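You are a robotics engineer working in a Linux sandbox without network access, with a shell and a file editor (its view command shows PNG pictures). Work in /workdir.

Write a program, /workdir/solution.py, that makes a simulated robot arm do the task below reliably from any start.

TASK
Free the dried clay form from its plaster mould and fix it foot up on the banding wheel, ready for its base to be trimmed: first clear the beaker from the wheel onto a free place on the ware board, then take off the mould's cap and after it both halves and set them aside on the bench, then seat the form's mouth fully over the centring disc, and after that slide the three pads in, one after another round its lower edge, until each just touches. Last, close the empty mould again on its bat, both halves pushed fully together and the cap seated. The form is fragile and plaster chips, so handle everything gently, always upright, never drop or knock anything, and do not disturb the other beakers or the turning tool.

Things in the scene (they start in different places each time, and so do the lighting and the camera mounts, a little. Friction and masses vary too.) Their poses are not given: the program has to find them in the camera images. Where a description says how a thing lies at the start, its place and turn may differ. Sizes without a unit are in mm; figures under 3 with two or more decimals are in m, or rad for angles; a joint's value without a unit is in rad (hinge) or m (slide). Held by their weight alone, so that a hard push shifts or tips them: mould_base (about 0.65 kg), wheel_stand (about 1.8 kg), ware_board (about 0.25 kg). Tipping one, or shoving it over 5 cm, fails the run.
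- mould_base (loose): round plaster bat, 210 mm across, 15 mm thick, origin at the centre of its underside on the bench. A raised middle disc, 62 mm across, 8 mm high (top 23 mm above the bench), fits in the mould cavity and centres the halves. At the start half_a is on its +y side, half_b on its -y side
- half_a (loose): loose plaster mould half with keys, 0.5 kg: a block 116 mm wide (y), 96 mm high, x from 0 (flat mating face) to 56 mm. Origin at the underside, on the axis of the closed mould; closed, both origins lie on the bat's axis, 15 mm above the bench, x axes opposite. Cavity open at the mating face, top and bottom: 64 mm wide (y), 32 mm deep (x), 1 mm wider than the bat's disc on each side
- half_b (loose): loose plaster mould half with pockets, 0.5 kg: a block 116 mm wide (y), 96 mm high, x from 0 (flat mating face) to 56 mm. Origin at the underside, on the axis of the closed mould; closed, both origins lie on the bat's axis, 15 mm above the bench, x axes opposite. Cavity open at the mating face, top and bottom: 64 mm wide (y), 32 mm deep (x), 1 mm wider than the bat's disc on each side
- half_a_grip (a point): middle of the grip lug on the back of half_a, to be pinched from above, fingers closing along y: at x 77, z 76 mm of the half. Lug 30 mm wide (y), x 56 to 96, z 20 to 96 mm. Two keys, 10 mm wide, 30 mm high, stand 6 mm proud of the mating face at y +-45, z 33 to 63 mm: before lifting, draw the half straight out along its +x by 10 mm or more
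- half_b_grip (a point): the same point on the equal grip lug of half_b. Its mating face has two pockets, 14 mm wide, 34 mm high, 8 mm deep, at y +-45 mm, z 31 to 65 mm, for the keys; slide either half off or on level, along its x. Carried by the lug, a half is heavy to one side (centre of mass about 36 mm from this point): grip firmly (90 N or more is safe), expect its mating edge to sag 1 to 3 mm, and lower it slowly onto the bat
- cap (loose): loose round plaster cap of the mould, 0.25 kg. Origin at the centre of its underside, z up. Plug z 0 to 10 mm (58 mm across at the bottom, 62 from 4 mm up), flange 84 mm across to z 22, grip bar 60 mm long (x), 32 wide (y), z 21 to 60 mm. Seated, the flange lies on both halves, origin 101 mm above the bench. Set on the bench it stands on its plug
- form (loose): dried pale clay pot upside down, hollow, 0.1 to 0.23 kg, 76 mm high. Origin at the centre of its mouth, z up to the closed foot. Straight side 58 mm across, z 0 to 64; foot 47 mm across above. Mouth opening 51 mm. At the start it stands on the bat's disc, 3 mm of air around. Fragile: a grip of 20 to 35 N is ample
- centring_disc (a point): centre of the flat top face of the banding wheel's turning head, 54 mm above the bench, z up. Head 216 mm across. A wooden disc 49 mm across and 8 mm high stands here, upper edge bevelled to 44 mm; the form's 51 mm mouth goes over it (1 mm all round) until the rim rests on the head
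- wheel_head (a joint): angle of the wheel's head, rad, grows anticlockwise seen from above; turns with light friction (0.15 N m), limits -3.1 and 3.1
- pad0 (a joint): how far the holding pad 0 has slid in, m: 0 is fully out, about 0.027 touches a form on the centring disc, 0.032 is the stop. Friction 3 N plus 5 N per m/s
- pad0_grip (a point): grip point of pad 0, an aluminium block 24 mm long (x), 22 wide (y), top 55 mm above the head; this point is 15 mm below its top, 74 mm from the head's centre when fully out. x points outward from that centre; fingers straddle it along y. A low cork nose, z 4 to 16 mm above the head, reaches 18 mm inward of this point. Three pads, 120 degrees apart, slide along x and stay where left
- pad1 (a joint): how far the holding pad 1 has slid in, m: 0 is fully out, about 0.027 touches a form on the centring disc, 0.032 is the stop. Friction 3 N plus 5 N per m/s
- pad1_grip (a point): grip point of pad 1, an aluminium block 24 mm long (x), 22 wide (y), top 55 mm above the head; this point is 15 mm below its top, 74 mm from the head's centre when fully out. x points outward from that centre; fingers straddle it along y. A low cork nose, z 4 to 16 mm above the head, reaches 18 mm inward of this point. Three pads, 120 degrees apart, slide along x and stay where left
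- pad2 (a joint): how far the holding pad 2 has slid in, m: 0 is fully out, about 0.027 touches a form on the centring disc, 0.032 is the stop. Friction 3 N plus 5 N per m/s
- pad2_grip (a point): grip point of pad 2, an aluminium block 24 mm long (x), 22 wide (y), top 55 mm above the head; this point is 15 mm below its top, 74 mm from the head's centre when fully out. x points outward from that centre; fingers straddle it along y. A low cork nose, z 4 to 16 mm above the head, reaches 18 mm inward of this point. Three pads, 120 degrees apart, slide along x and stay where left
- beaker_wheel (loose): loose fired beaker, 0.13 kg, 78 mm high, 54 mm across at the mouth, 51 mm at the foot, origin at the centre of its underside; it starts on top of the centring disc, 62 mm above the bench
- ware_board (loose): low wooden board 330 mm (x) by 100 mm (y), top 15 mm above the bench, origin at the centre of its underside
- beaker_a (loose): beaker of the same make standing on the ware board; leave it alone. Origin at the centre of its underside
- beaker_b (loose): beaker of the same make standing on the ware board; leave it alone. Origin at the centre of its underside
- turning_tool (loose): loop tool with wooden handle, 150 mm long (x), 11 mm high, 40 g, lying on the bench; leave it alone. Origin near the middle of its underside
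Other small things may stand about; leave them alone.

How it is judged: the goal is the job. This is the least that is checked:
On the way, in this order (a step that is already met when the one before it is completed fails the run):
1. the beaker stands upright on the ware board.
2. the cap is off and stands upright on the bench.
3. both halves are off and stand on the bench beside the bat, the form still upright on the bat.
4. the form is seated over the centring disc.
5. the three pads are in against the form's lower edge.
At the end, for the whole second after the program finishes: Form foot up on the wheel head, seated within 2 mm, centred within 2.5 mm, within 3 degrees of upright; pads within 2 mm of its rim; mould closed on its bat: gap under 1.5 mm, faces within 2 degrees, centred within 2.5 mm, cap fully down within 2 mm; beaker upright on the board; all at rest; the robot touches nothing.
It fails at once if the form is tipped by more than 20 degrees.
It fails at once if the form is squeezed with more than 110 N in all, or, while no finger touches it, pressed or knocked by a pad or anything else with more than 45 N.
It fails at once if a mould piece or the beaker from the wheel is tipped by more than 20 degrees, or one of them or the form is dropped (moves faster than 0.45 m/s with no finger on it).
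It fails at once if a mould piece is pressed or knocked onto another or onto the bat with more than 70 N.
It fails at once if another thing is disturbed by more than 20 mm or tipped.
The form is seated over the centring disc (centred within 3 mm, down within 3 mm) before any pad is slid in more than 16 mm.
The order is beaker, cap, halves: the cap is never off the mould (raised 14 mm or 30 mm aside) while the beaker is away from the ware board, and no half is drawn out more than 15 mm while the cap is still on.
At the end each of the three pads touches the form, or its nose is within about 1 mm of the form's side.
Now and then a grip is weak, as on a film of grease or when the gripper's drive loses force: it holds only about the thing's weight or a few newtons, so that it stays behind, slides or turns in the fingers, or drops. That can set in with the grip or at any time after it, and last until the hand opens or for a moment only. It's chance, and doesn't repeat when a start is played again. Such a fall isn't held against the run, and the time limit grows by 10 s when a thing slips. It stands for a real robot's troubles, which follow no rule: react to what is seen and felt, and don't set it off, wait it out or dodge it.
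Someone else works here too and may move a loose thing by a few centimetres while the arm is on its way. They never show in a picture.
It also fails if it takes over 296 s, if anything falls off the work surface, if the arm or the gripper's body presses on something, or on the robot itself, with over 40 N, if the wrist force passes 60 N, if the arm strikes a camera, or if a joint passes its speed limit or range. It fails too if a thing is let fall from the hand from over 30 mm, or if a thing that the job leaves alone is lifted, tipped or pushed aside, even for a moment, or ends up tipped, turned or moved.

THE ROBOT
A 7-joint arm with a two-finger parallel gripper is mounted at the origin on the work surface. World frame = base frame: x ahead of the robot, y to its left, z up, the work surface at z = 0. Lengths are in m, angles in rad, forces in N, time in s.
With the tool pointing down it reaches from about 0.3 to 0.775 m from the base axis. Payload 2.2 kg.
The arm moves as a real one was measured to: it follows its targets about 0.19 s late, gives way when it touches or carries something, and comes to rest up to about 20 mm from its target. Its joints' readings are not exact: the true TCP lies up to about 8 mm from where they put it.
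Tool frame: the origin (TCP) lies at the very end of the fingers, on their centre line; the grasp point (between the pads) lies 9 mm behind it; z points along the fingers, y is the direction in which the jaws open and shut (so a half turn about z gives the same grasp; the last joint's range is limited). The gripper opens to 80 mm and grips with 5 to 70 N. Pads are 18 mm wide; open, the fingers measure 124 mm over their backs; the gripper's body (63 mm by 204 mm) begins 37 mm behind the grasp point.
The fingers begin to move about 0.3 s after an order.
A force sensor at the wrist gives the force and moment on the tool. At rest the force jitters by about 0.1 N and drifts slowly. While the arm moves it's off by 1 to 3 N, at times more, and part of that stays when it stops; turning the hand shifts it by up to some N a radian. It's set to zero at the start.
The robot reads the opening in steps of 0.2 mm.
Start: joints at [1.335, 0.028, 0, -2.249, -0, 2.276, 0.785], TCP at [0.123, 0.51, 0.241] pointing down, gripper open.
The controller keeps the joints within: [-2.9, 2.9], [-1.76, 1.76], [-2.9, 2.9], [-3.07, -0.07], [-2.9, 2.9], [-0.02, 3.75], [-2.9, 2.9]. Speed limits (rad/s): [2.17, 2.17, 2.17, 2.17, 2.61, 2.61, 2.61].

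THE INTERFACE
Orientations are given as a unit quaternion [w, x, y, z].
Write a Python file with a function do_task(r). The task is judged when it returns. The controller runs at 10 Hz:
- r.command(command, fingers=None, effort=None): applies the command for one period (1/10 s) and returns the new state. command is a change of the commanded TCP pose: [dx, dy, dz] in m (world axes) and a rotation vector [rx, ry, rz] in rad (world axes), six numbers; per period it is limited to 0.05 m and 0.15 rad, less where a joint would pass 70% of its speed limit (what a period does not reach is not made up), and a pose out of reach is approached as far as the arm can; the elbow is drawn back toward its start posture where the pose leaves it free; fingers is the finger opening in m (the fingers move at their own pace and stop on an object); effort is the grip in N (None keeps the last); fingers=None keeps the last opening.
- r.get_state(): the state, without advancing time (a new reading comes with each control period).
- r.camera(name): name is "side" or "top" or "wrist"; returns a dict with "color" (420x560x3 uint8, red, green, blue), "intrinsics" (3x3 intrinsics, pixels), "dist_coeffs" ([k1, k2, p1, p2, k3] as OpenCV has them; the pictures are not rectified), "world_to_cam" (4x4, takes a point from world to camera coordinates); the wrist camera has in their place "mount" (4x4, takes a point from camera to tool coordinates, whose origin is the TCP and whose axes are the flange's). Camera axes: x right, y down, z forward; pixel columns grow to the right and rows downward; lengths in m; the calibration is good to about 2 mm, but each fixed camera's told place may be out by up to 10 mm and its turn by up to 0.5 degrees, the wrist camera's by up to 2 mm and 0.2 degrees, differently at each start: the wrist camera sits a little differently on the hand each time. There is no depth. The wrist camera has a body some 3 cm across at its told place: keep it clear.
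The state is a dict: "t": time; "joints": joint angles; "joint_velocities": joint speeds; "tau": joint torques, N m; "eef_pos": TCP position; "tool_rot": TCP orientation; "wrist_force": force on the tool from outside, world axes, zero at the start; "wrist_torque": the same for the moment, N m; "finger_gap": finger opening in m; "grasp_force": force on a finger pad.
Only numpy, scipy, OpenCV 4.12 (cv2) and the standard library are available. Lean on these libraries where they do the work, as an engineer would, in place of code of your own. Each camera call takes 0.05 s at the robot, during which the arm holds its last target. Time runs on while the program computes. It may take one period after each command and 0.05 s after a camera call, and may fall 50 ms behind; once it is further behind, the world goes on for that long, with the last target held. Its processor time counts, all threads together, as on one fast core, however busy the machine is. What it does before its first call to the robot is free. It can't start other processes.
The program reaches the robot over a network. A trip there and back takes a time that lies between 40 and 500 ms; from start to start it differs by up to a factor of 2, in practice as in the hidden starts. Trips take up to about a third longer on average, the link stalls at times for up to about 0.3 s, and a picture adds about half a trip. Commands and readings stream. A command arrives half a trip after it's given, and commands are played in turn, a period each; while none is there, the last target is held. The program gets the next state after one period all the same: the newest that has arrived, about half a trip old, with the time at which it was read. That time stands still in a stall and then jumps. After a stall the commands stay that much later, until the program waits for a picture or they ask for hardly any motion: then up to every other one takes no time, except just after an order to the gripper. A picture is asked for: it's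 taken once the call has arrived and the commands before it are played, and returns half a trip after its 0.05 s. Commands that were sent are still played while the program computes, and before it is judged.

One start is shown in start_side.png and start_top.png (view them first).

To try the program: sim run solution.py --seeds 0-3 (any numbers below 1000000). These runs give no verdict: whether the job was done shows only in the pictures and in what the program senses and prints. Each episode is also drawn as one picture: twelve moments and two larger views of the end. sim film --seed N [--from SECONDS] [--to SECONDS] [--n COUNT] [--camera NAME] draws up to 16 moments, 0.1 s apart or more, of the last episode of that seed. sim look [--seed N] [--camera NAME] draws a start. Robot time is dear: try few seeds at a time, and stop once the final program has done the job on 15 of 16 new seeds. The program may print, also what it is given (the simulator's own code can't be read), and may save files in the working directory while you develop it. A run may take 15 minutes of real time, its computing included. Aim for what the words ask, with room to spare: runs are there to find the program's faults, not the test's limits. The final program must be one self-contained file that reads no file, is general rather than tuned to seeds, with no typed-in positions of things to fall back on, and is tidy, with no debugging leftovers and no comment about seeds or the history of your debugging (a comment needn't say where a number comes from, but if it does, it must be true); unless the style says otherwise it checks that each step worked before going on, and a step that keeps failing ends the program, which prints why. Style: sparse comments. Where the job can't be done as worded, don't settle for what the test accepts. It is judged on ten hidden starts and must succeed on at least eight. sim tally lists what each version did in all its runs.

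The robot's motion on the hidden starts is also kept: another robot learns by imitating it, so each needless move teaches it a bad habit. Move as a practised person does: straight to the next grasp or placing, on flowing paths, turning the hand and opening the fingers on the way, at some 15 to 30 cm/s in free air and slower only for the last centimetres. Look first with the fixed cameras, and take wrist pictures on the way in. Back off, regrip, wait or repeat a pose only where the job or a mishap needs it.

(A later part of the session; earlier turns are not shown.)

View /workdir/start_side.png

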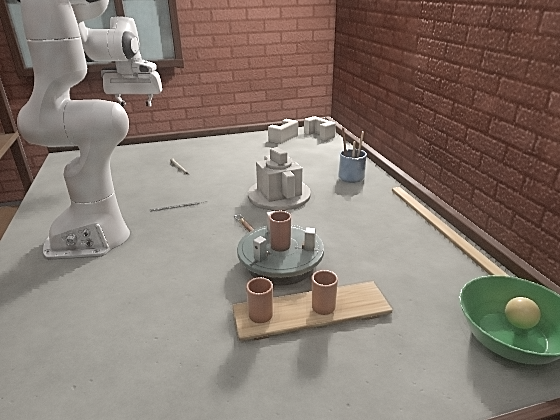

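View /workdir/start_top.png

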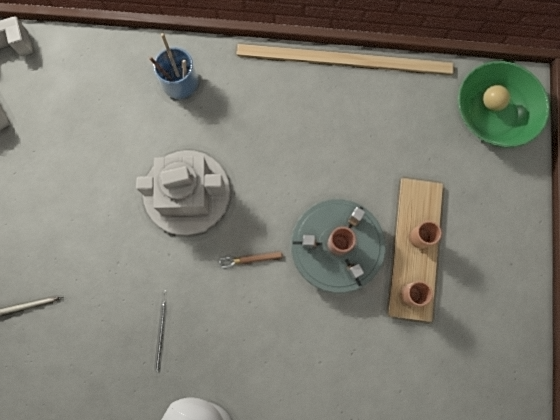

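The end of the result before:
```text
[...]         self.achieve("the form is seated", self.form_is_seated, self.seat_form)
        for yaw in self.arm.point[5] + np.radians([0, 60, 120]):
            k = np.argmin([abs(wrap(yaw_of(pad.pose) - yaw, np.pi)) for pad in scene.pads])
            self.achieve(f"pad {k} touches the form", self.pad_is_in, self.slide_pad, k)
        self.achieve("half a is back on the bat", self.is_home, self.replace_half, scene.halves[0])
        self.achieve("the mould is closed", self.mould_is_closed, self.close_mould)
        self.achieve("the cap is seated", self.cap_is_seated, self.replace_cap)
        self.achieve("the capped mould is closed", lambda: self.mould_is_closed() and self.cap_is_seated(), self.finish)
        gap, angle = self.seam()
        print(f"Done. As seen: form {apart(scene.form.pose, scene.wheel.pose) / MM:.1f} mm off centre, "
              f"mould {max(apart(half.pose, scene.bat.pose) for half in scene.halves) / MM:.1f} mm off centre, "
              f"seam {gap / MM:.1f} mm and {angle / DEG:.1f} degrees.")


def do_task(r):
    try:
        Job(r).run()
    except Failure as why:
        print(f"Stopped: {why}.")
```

```bash
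cd /workdir && sim run solution.py --seeds 204-207 2>&1 | tail -60
cat > /tmp/ends.py <<'E'
import sys, glob, cv2, numpy as np
rows=[]
for s in sys.argv[1:]:
    f=sorted(glob.glob(f'/workdir/pics/film_*_{s}.png'), key=lambda p:int(p.split('_')[-2]))[-1]
    im=cv2.imread(f)[675:].copy()
    cv2.putText(im,s,(10,440),0,1,(0,255,255),2)
    rows.append(im)
cv2.imwrite('/tmp/ends.png',np.vstack(rows))
E
python3 /tmp/ends.py 201 202 203
```

View /tmp/ends.png

```text
seed 204: ran (101.13 s, 3.88 s of it while the program computed)
  peaks (forces smoothed over 0.04 s; joint_speed as a share of its limit): {'wrist_N': 6.29, 'joint_speed': 0.44}
  printed:
    Mishap: the check that the mould is closed has failed.
    Done. As seen: form 0.0 mm off centre, mould 1.5 mm off centre, seam 0.0 mm and 0.1 degrees.
seed 205: ran (97.17 s, 3.53 s of it while the program computed)
  peaks (forces smoothed over 0.04 s; joint_speed as a share of its limit): {'wrist_N': 6.62, 'joint_speed': 0.4}
  printed:
    Done. As seen: form 0.5 mm off centre, mould 1.6 mm off centre, seam 0.0 mm and 0.2 degrees.
seed 206: ran (96.31 s, 3.42 s of it while the program computed)
  peaks (forces smoothed over 0.04 s; joint_speed as a share of its limit): {'wrist_N': 6.0, 'joint_speed': 0.38}
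  printed:
    Done. As seen: form 0.2 mm off centre, mould 1.2 mm off centre, seam 0.5 mm and 0.7 degrees.
seed 207: ran (99.16 s, 3.54 s of it while the program computed)
  peaks (forces smoothed over 0.04 s; joint_speed as a share of its limit): {'wrist_N': 5.75, 'joint_speed': 0.4}
  printed:
    Mishap: the half a has turned in the fingers.
    Mishap: the grip on the half a has gone weak.
    Done. As seen: form 0.1 mm off centre, mould 1.1 mm off centre, seam 0.8 mm and 0.2 degrees.
seed 204 drawn, picture: /workdir/pics/film_65_204.png
seed 205 drawn, picture: /workdir/pics/film_65_205.png
seed 206 drawn, picture: /workdir/pics/film_65_206.png
seed 207 drawn, picture: /workdir/pics/film_65_207.png
4 run
```

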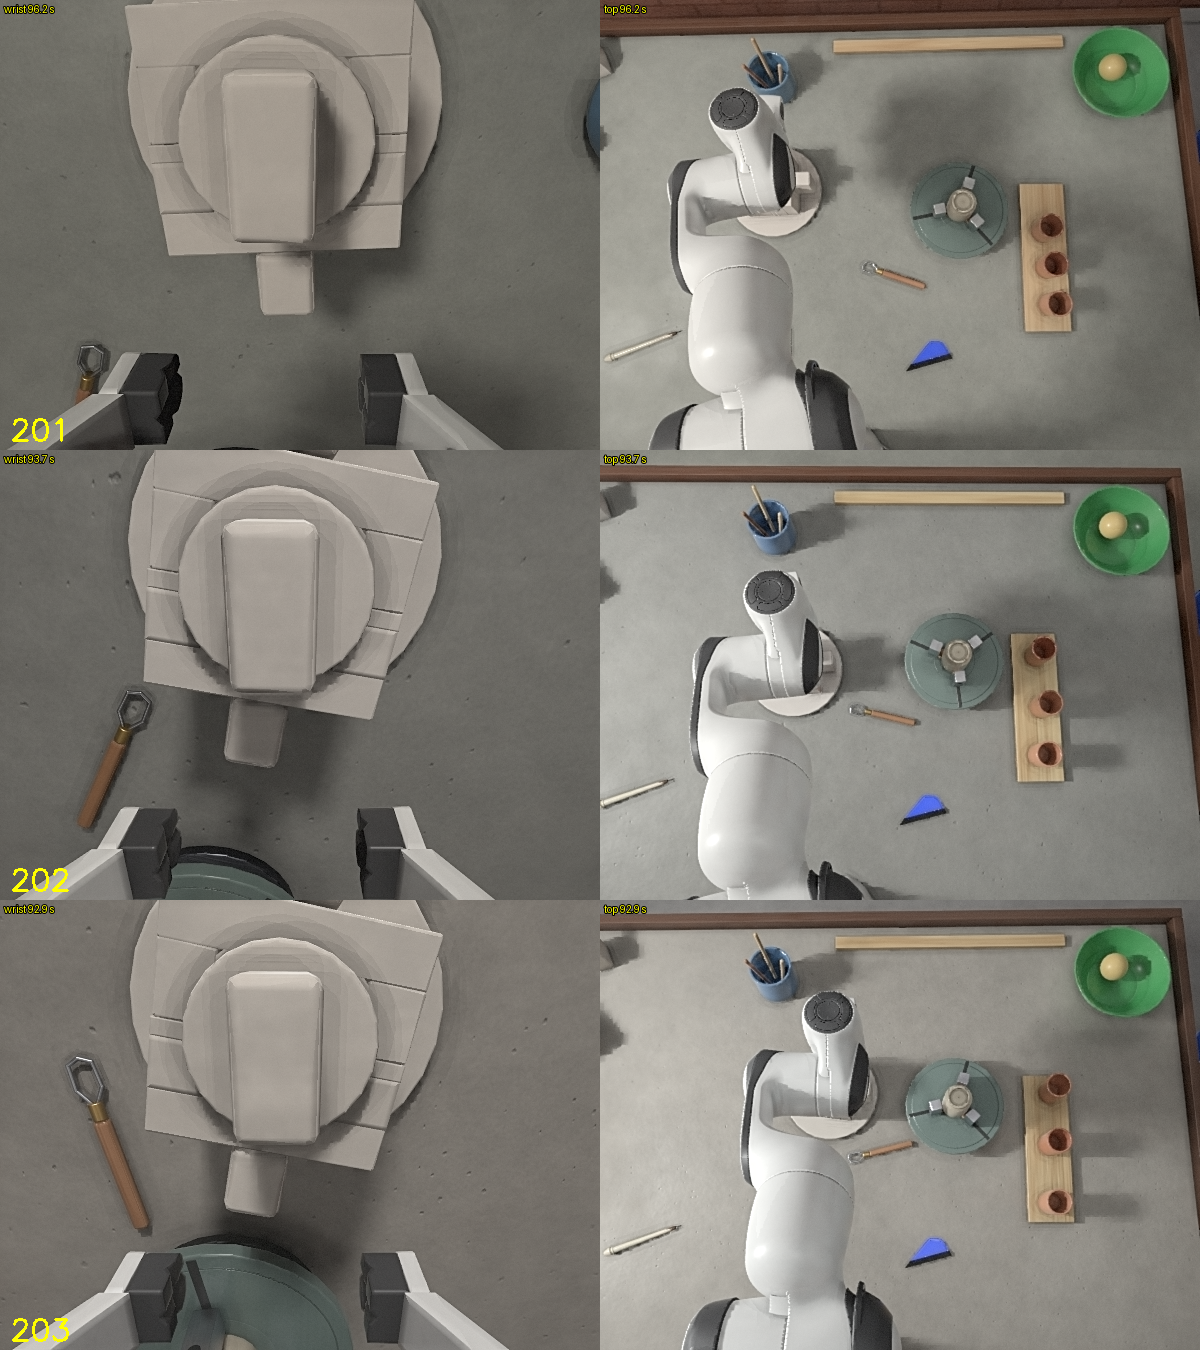

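```bash
cd /workdir && python3 /tmp/ends.py 204 205 206 207; sim film --seed 204 --from 76 --to 92 --n 16 --camera wrist; sed -n 275,560p src/d_job.py
```

View /tmp/ends.png

```text
picture: /workdir/pics/part_1_204.png
            corners = sorted(corners + [k for k in range(0, count, 4) if np.abs(np.subtract(corners, k)).min() > 1])
        return [(points[k], speed, 0.04 if k else rounding) for k in corners] + [(goal, speed, 0.02)]

    def hand_point(self, T, period=2 * np.pi, near=None):
        """Path point for a hand pose; of the yaws a period apart, the nearest that the wrist allows."""
        near = self.arm.point[5] if near is None else near
        point = as_point(T, near)
        yaws = point[5] + np.arange(-3, 4) * period
        turned = yaws - np.arctan2(point[1], point[0])
        point[5] = yaws[np.argmin(abs(yaws - near) + 10 * ((turned < WRIST_RANGE[0]) | (turned > WRIST_RANGE[1])))]
        return point

    def placing_point(self, T):
        return self.hand_point(T @ np.linalg.inv(self.in_hand))

    def bench_spot(self, wish):
        """Path point that stands the held thing on free bench, as near as may be to the wished pose."""
        wish = pose(*wish[:2, 3], self.bench, yaw_of(wish))
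        offsets = np.array(list(product(np.arange(-0.3, 0.301, 0.012), repeat=2)))
        offsets = offsets[np.argsort(np.linalg.norm(offsets, axis=1))]
        points = self.placing_point(wish) + np.pad(offsets, ((0, 0), (0, 4)))
        radius = np.linalg.norm(points[:, :2], axis=1)
        free = (radius > REACH[0]) & (radius < REACH[1] - 0.045)
        for base in (self.scene.bat, self.scene.wheel, self.scene.board):
            from_base = (wish @ pose(self.held.grip.centre) - base.pose)[:2, 3]
            free &= np.linalg.norm(from_base + offsets, axis=1) > 0.15
        for batch in np.array_split(points[free], 20):
            fits = self.room(batch) > 0.025
            if fits.any():
                return batch[fits.argmax()]
        raise Failure(f"there is no free place on the bench for the {self.held.name}")

    def board_spot(self, yaws):
        """Path point that stands the beaker on the best free place of the ware board."""
        board = self.scene.board
        local = np.array(list(product(np.arange(-124, 125, 4), (-18, -9, 0, 9, 18), [15]))) * MM
        spots = apply(board.pose, local)
        spacing = np.min([np.linalg.norm(spots[:, :2] - t.pose[:2, 3], axis=1) for t in self.scene.ware], axis=0)
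        stretch = np.maximum(np.linalg.norm(spots[:, :2], axis=1) - REACH[1], 0)
        merit = (np.minimum(spacing, 0.09) - 0.4 * abs(local[:, 1]) - 100 * stretch ** 2
                 - 0.05 * np.linalg.norm(spots[:, :2] - self.arm.point[:2], axis=1))
        best = np.argsort(-merit)[:8]
        points = np.array([self.placing_point(pose(*spot, yaw)) for spot in spots[best] for yaw in yaws])
        room = np.minimum(self.room(points, board), 0.025)
        k = np.argmax(room + np.repeat(merit[best], len(yaws)) - 0.005 * abs(points[:, 5] - self.arm.point[5]))
        if room[k] < 0.003:
            raise Failure("there is no free place within reach on the ware board")
        return points[k]

    # ------------------------------------------------------------ moving

    def watch_gap(self):
        if self.arm.gap < self.held.grip.width - 0.004:
            self.arm.weight = 0.0
            raise Slip(f"the {self.held.name} has slipped from the fingers")

    def watch_grip(self, aloft=True):
        arm, thing = self.arm, self.held
        if not thing:
            return
        self.watch_gap()
        if arm.state["grasp_force"] < 0.55 * thing.grip.effort:
            raise Slip(f"the grip on the {thing.name} has gone weak")
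        lifted = (arm.pose @ self.in_hand - self.stood_at)[:3, 3]
        if aloft and self.unloaded is not None and (lifted[2] > 0.008 or np.linalg.norm(lifted) > 0.05):
            weight = self.unloaded[2] - np.mean(list(arm.felt)[-3:], axis=0)[2]
            torque = arm.torque - self.unloaded[3:] + np.cross(arm.pose[:3, :3] @ arm.lever, arm.weight * UP)
            if weight < 0.55 * thing.grip.weight or np.linalg.norm(torque) > 0.4:
                arm.weight = max(weight, 0.0)
                raise Mishap(f"the {thing.name} does not hang freely")

    def move(self, legs, opening=None, limit=14.0, near_end=None):
        """Move in free air; the fingers go to `opening` once the hand has left its starting place."""
        arm = self.arm
        start, usual = arm.point, arm.force

        def bumped():
            self.watch_grip()
            if opening is not None and np.linalg.norm((arm.point - start)[:3]) > 0.05:
                arm.fingers = opening
            return np.linalg.norm(arm.force - usual) > limit

        if arm.follow(legs, bumped, near_end):
            arm.rest_here(arm.weight)
            raise Mishap("the hand has met something on its way")
        if opening is not None:
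            arm.fingers = opening

    def journey(self, goal, opening=0.0):
        first, self.leaving = self.leaving, []
        return first + self.route(first[-1][0] if first else self.arm.point, goal, opening)

    def travel(self, goal, opening=None):
        self.move(self.journey(goal, opening or 0.0), opening)

    def carry(self, place, height):
        """Bring the load over its place, given as a path point, and look."""
        self.bound_for = as_pose(place) @ self.in_hand
        self.travel(self.clear_of_things(raised(place, height)))
        return self.look_with_load()

    def await_opening(self, gap):
        for _ in range(25):
            if self.arm.gap > gap:
                return
            self.arm.hold()
        raise Mishap("the fingers do not open")

    def open_fingers(self, gap):
        self.arm.fingers, self.arm.blocked = gap, FREE
        self.await_opening(gap - 0.012)

    def close_on(self, thing, goal):
        """Come down round the thing and grip it; returns the force and torque on the empty hand."""
        arm, grip, gaps = self.arm, thing.grip, []

        def close():
            arm.fingers, arm.effort = 0.0, grip.effort

        self.await_opening(grip.opening - 0.004)
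        self.move([(raised(goal, thing.grip_depth + 0.01), 0.15, 0.012), (goal, NEAR, 0)], limit=7.0, near_end=close)
        arm.blocked, unloaded = HELD, arm.usual()
        for _ in range(20):
            arm.hold()
            gaps.append(arm.gap)
            stopped = len(gaps) > 5 and gaps[-6] < min(arm.gap + 0.5 * MM, grip.opening - 0.005)
            if stopped or arm.state["grasp_force"] > 0.6 * grip.effort:
                break
        arm.rest_here()
        arm.blocked = FREE
        if abs(arm.gap - grip.width) > 0.004 or arm.state["grasp_force"] < 0.6 * grip.effort:
            raise Mishap(f"the fingers have no firm hold on the {thing.name}")
        return unloaded

    def pick(self, thing, yaw=None):
        arm, grip = self.arm, thing.grip
        if self.held is thing:
            return
        if self.held:
            self.set_down(self.bench_spot(self.held.pose))
        if thing in self.lost:
            self.search(thing)

        def grasp():
            centre = apply(thing.pose, np.array([grip.x, 0, grip.z]))
            return self.hand_point(pose(*centre, yaw_of(thing.pose) if thing.turn else arm.point[5]), np.pi, yaw)

        for _ in range(2):
            self.travel(self.clear_of_things(raised(grasp(), thing.grip_depth + 0.04)), grip.opening)
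            view = self.see()
            self.locate_support(view, thing)
            self.locate_alone(view, thing)
            if np.linalg.norm((grasp() - arm.point)[:2]) < 0.025:
                break
        try:
            unloaded = self.close_on(thing, grasp())
        except Mishap:
            self.open_fingers(grip.opening)
            raise

        # The pads centre the thing and square it to themselves; only its slide and pitch between them remain.
        seen = relative(thing.pose, arm.pose)
        turn = np.pi * np.round(yaw_of(seen) / np.pi) if thing.turn else 0.0
        pitch = np.arctan2(seen[0, 2], seen[2, 2]) if tilt_of(seen) > 2 * DEG else 0.0
        self.held, self.in_hand = thing, moved(pose(seen[0, 3], 0, seen[2, 3], turn), [0, 0, 0, 0, pitch, 0])
        self.stood_at = self.bound_for = thing.pose = arm.pose @ self.in_hand
        self.unloaded, self.skim = unloaded if thing in self.scene.halves else None, 0.0
        arm.weight, arm.lever = grip.weight, apply(self.in_hand, np.array([grip.centre, 0, 0]))

    def touch_down(self, goal, legs=(), slow=0.009, press=2.0, watch=True):
        """Lower the load until it stands; returns how far above the goal that is."""
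        arm, hanging = self.arm, []

        def landed():
            off = arm.point - goal
            low = len(hanging) > 4 and np.linalg.norm(off[:2]) < 0.006 and off[2] < slow + 0.002
            if watch:
                self.watch_grip(not low)
            else:
                self.watch_gap()
            if not low:
                hanging.append(arm.force[2])
                return np.linalg.norm(arm.force - arm.usual()[:3]) > 10
            if watch and off[2] < 0.002:
                arm.blocked = HELD[[2]]
            return arm.force[2] - np.median(hanging[-5:]) > press

        arm.blocked, depth = (FREE, 0.025) if watch else (HELD, 0.012)
        touched = arm.follow([*legs, (raised(goal, slow), NEAR, 0.004), (raised(goal, -depth), TOUCH, 0)], landed)
        arm.rest_here()
        arm.blocked = HELD
        return arm.point[2] - goal[2] if touched else -np.inf

    def land(self, seat, legs=(), slow=0.009, press=2.0, tolerance=0.006):
        """Stand the load at seat(), allowing for its having slid or turned in the fingers meanwhile."""
        arm, thing = self.arm, self.held
        swings = thing in self.scene.halves
        for _ in range(2):
            goal = seat()
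            self.bound_for = as_pose(goal) @ self.in_hand
            stands = abs(self.touch_down(goal, legs, slow, press)) < (0.003 if swings else tolerance)
            if not stands:
                self.look_with_load()
                if swings and tilt_of(thing.pose) > 2 * DEG:
                    raise Slip(f"the {thing.name} has turned in the fingers")
                stands = np.linalg.norm((seat() - arm.point) * METRIC) < tolerance
            if stands:
                self.stood_at, self.unloaded = arm.pose @ self.in_hand, None
                return
            if np.linalg.norm((seat() - goal) * METRIC) < 0.003:
                break
            print(f"Mishap: the {thing.name} has shifted in the fingers.")
            arm.weight, legs = thing.grip.weight, [(raised(arm.point, 0.006), NEAR, 0.003)]
        raise Blocked(f"the {thing.name} does not come to stand where it should")

    def release(self, standing=None):
        """Let go, and look at the thing as it stands."""
        arm, thing = self.arm, self.held
        thing.pose = levelled(arm.pose @ self.in_hand if standing is None else standing)
        arm.fingers, arm.weight, self.held = min(thing.grip.width + 0.02, 0.08), 0.0, None
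        arm.hold(4)
        try:
            view = self.see()
            self.locate_support(view, thing, 0.004)
            if not (thing in self.scene.halves and apart(thing.pose, self.scene.bat.pose) < 0.012):
                starts = [thing.pose @ pose(x * MM) for x in (-2, 0, 2)]
                if view.fit_from(thing, starts, spread(2, 1.5, 0.7, bool(thing.turn))) < 0.35:
                    self.locate_alone(view, thing)
        except Mishap:
            self.lost.add(thing)
            raise
        finally:
            self.await_opening(thing.grip.width + 0.001)
            arm.blocked = FREE

    def set_down(self, goal):
        place = as_pose(goal) @ self.in_hand
        try:
            self.land(lambda: self.placing_point(place), self.journey(raised(goal, 0.02)), tolerance=0.008)
        except Blocked:
            underneath = apply(self.held.pose, np.array([self.held.grip.centre, 0, 0]))
            self.scene.clutter = np.vstack([self.scene.clutter, underneath])
            raise
        self.release()

    # ------------------------------------------------------------ mishaps

    def achieve(self, aim, done, step, *args):
        """Repeat a step, putting mishaps right in between, until its aim is seen or felt to be met."""
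        trouble = None
        for _ in range(TRIES):
            try:
                if trouble:
                    self.recover(isinstance(trouble, Slip))
                if not (trouble and done(*args)):
                    step(*args)
                if done(*args):
                    return
                raise Mishap(f"the check that {aim} has failed")
            except Mishap as why:
                print(f"Mishap: {why}.")
                trouble = why
        raise Failure(f"{TRIES} tries have not brought it about that {aim}; in the last, {trouble}")

    def recover(self, slipped):
        """Leave the hand empty, or with a load that still sits well."""
        arm, thing = self.arm, self.held
        arm.blocked, arm.pushing, self.unloaded = FREE, np.zeros(3), None
        if not thing:
            return
        self.leaving = []
        slide, turn = self.measure_in_hand(self.see())
        if arm.gap < thing.grip.width - 0.004:
            self.held, arm.weight = None, 0.0
            if apart(thing.pose, self.stood_at) < 0.09:
                thing.pose = self.stood_at
            else:
                thing.pose = as_pose(arm.history[0][0]) @ self.in_hand
                thing.pose[2, 3] = self.bench
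            self.lost.add(thing)
            self.open_fingers(thing.grip.opening)
        elif slipped or slide > 0.003 or turn > 3 * DEG:
            arm.blocked, arm.weight = HELD, np.clip(-arm.force[2], 0, thing.grip.weight)
            if thing in self.scene.halves:
                self.lay_half_down()
            else:
```

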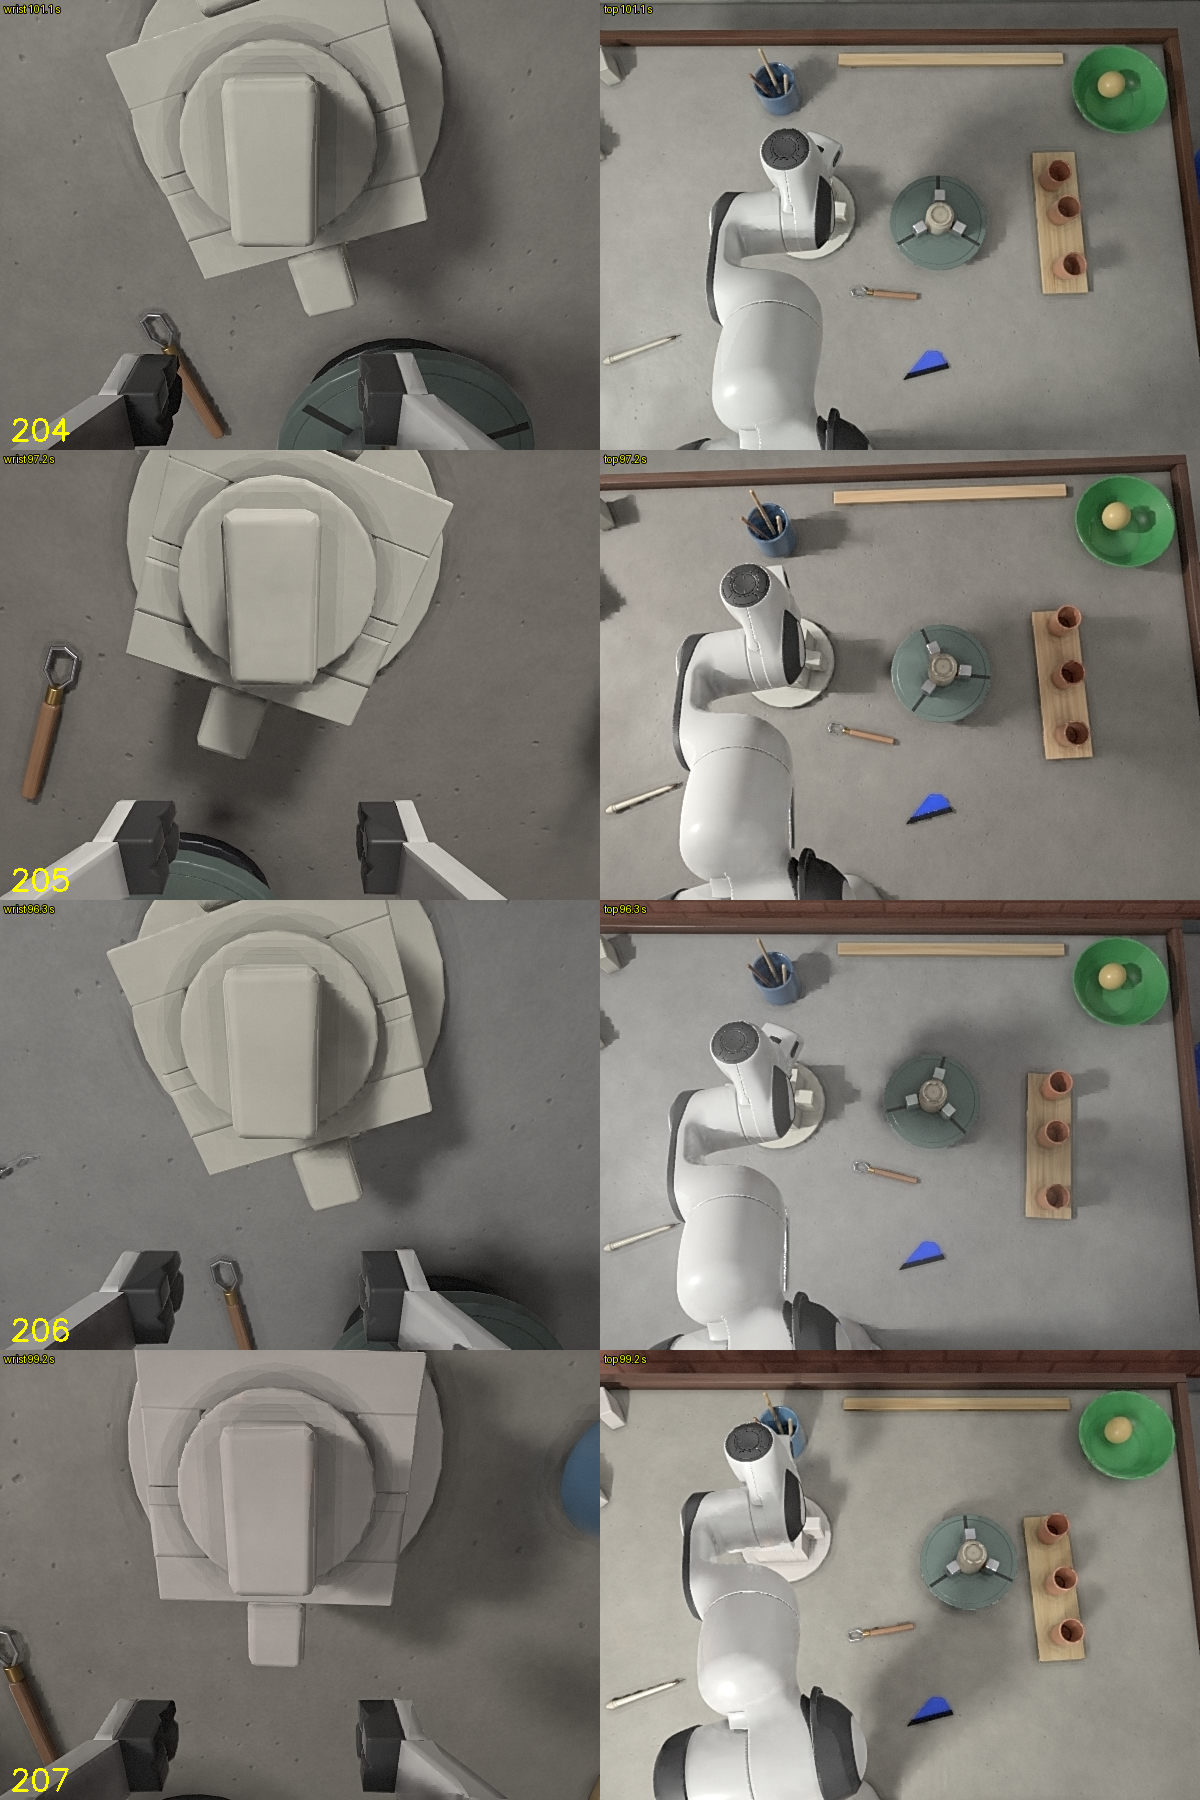

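View /workdir/pics/part_1_204.png

```bash
cd /workdir && sim run solution.py --seeds 208-211 2>&1 | tail -60; python3 /tmp/ends.py 208 209 210 211
```

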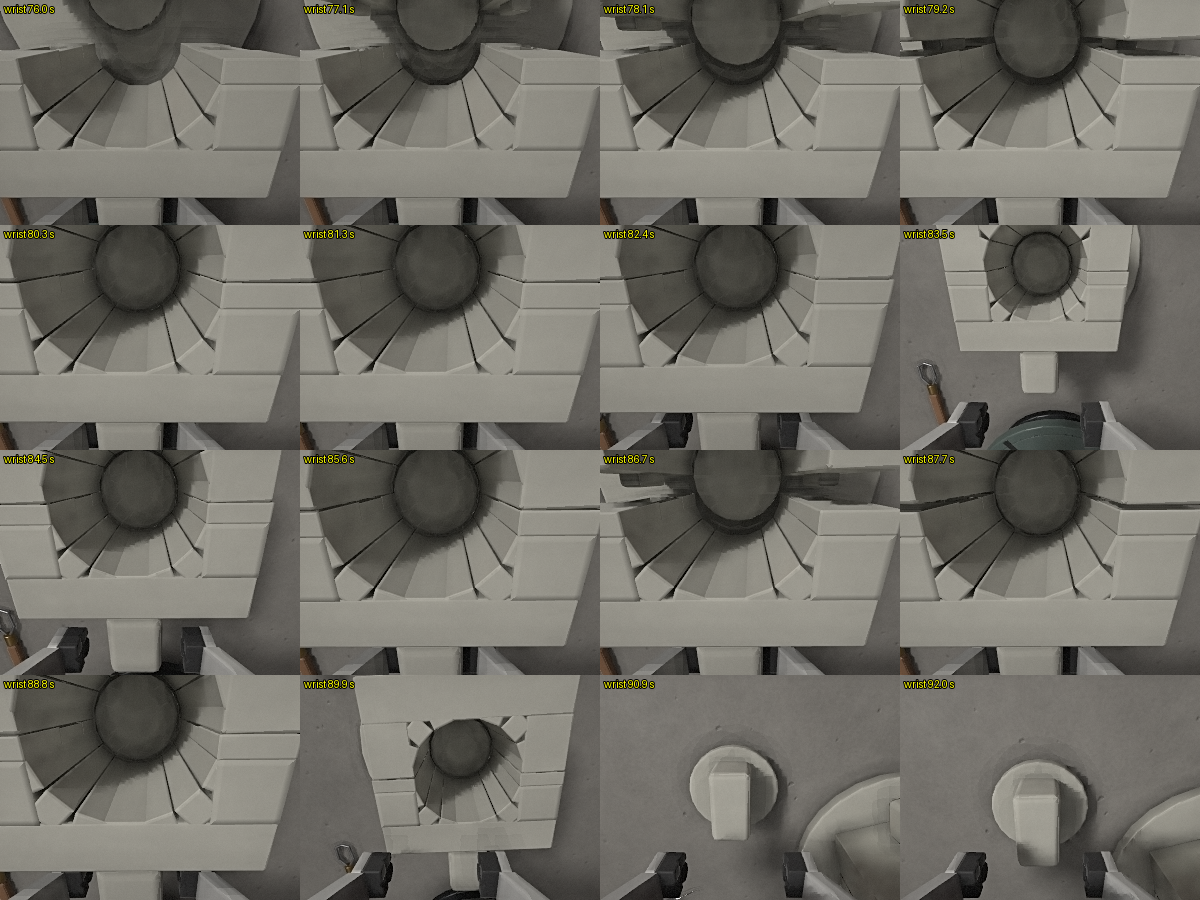

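```text
seed 208: ran (103.94 s, 3.67 s of it while the program computed)
  peaks (forces smoothed over 0.04 s; joint_speed as a share of its limit): {'wrist_N': 8.15, 'joint_speed': 0.4}
  printed:
    Mishap: the grip on the form has gone weak.
    Done. As seen: form 0.9 mm off centre, mould 1.2 mm off centre, seam 0.3 mm and 0.6 degrees.
seed 209: ran (95.4 s, 3.3 s of it while the program computed)
  peaks (forces smoothed over 0.04 s; joint_speed as a share of its limit): {'wrist_N': 6.24, 'joint_speed': 0.43}
  printed:
    Done. As seen: form 0.5 mm off centre, mould 1.1 mm off centre, seam 1.1 mm and 0.6 degrees.
seed 210: ran (115.95 s, 4.11 s of it while the program computed)
  peaks (forces smoothed over 0.04 s; joint_speed as a share of its limit): {'wrist_N': 6.84, 'joint_speed': 0.37}
  printed:
    Mishap: a half has left its place.
    Done. As seen: form 0.2 mm off centre, mould 2.1 mm off centre, seam 0.5 mm and 0.6 degrees.
seed 211: ran (102.1 s, 4.38 s of it while the program computed)
  peaks (forces smoothed over 0.04 s; joint_speed as a share of its limit): {'wrist_N': 6.79, 'joint_speed': 0.5}
  printed:
    Mishap: the half a has turned in the fingers.
    Mishap: the grip on the half b has gone weak.
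    Mishap: the bat is not seen where it should be.
    Done. As seen: form 0.2 mm off centre, mould 1.6 mm off centre, seam 0.0 mm and 0.5 degrees.
seed 208 drawn, picture: /workdir/pics/film_69_208.png
seed 209 drawn, picture: /workdir/pics/film_69_209.png
seed 210 drawn, picture: /workdir/pics/film_69_210.png
seed 211 drawn, picture: /workdir/pics/film_69_211.png
4 run
```

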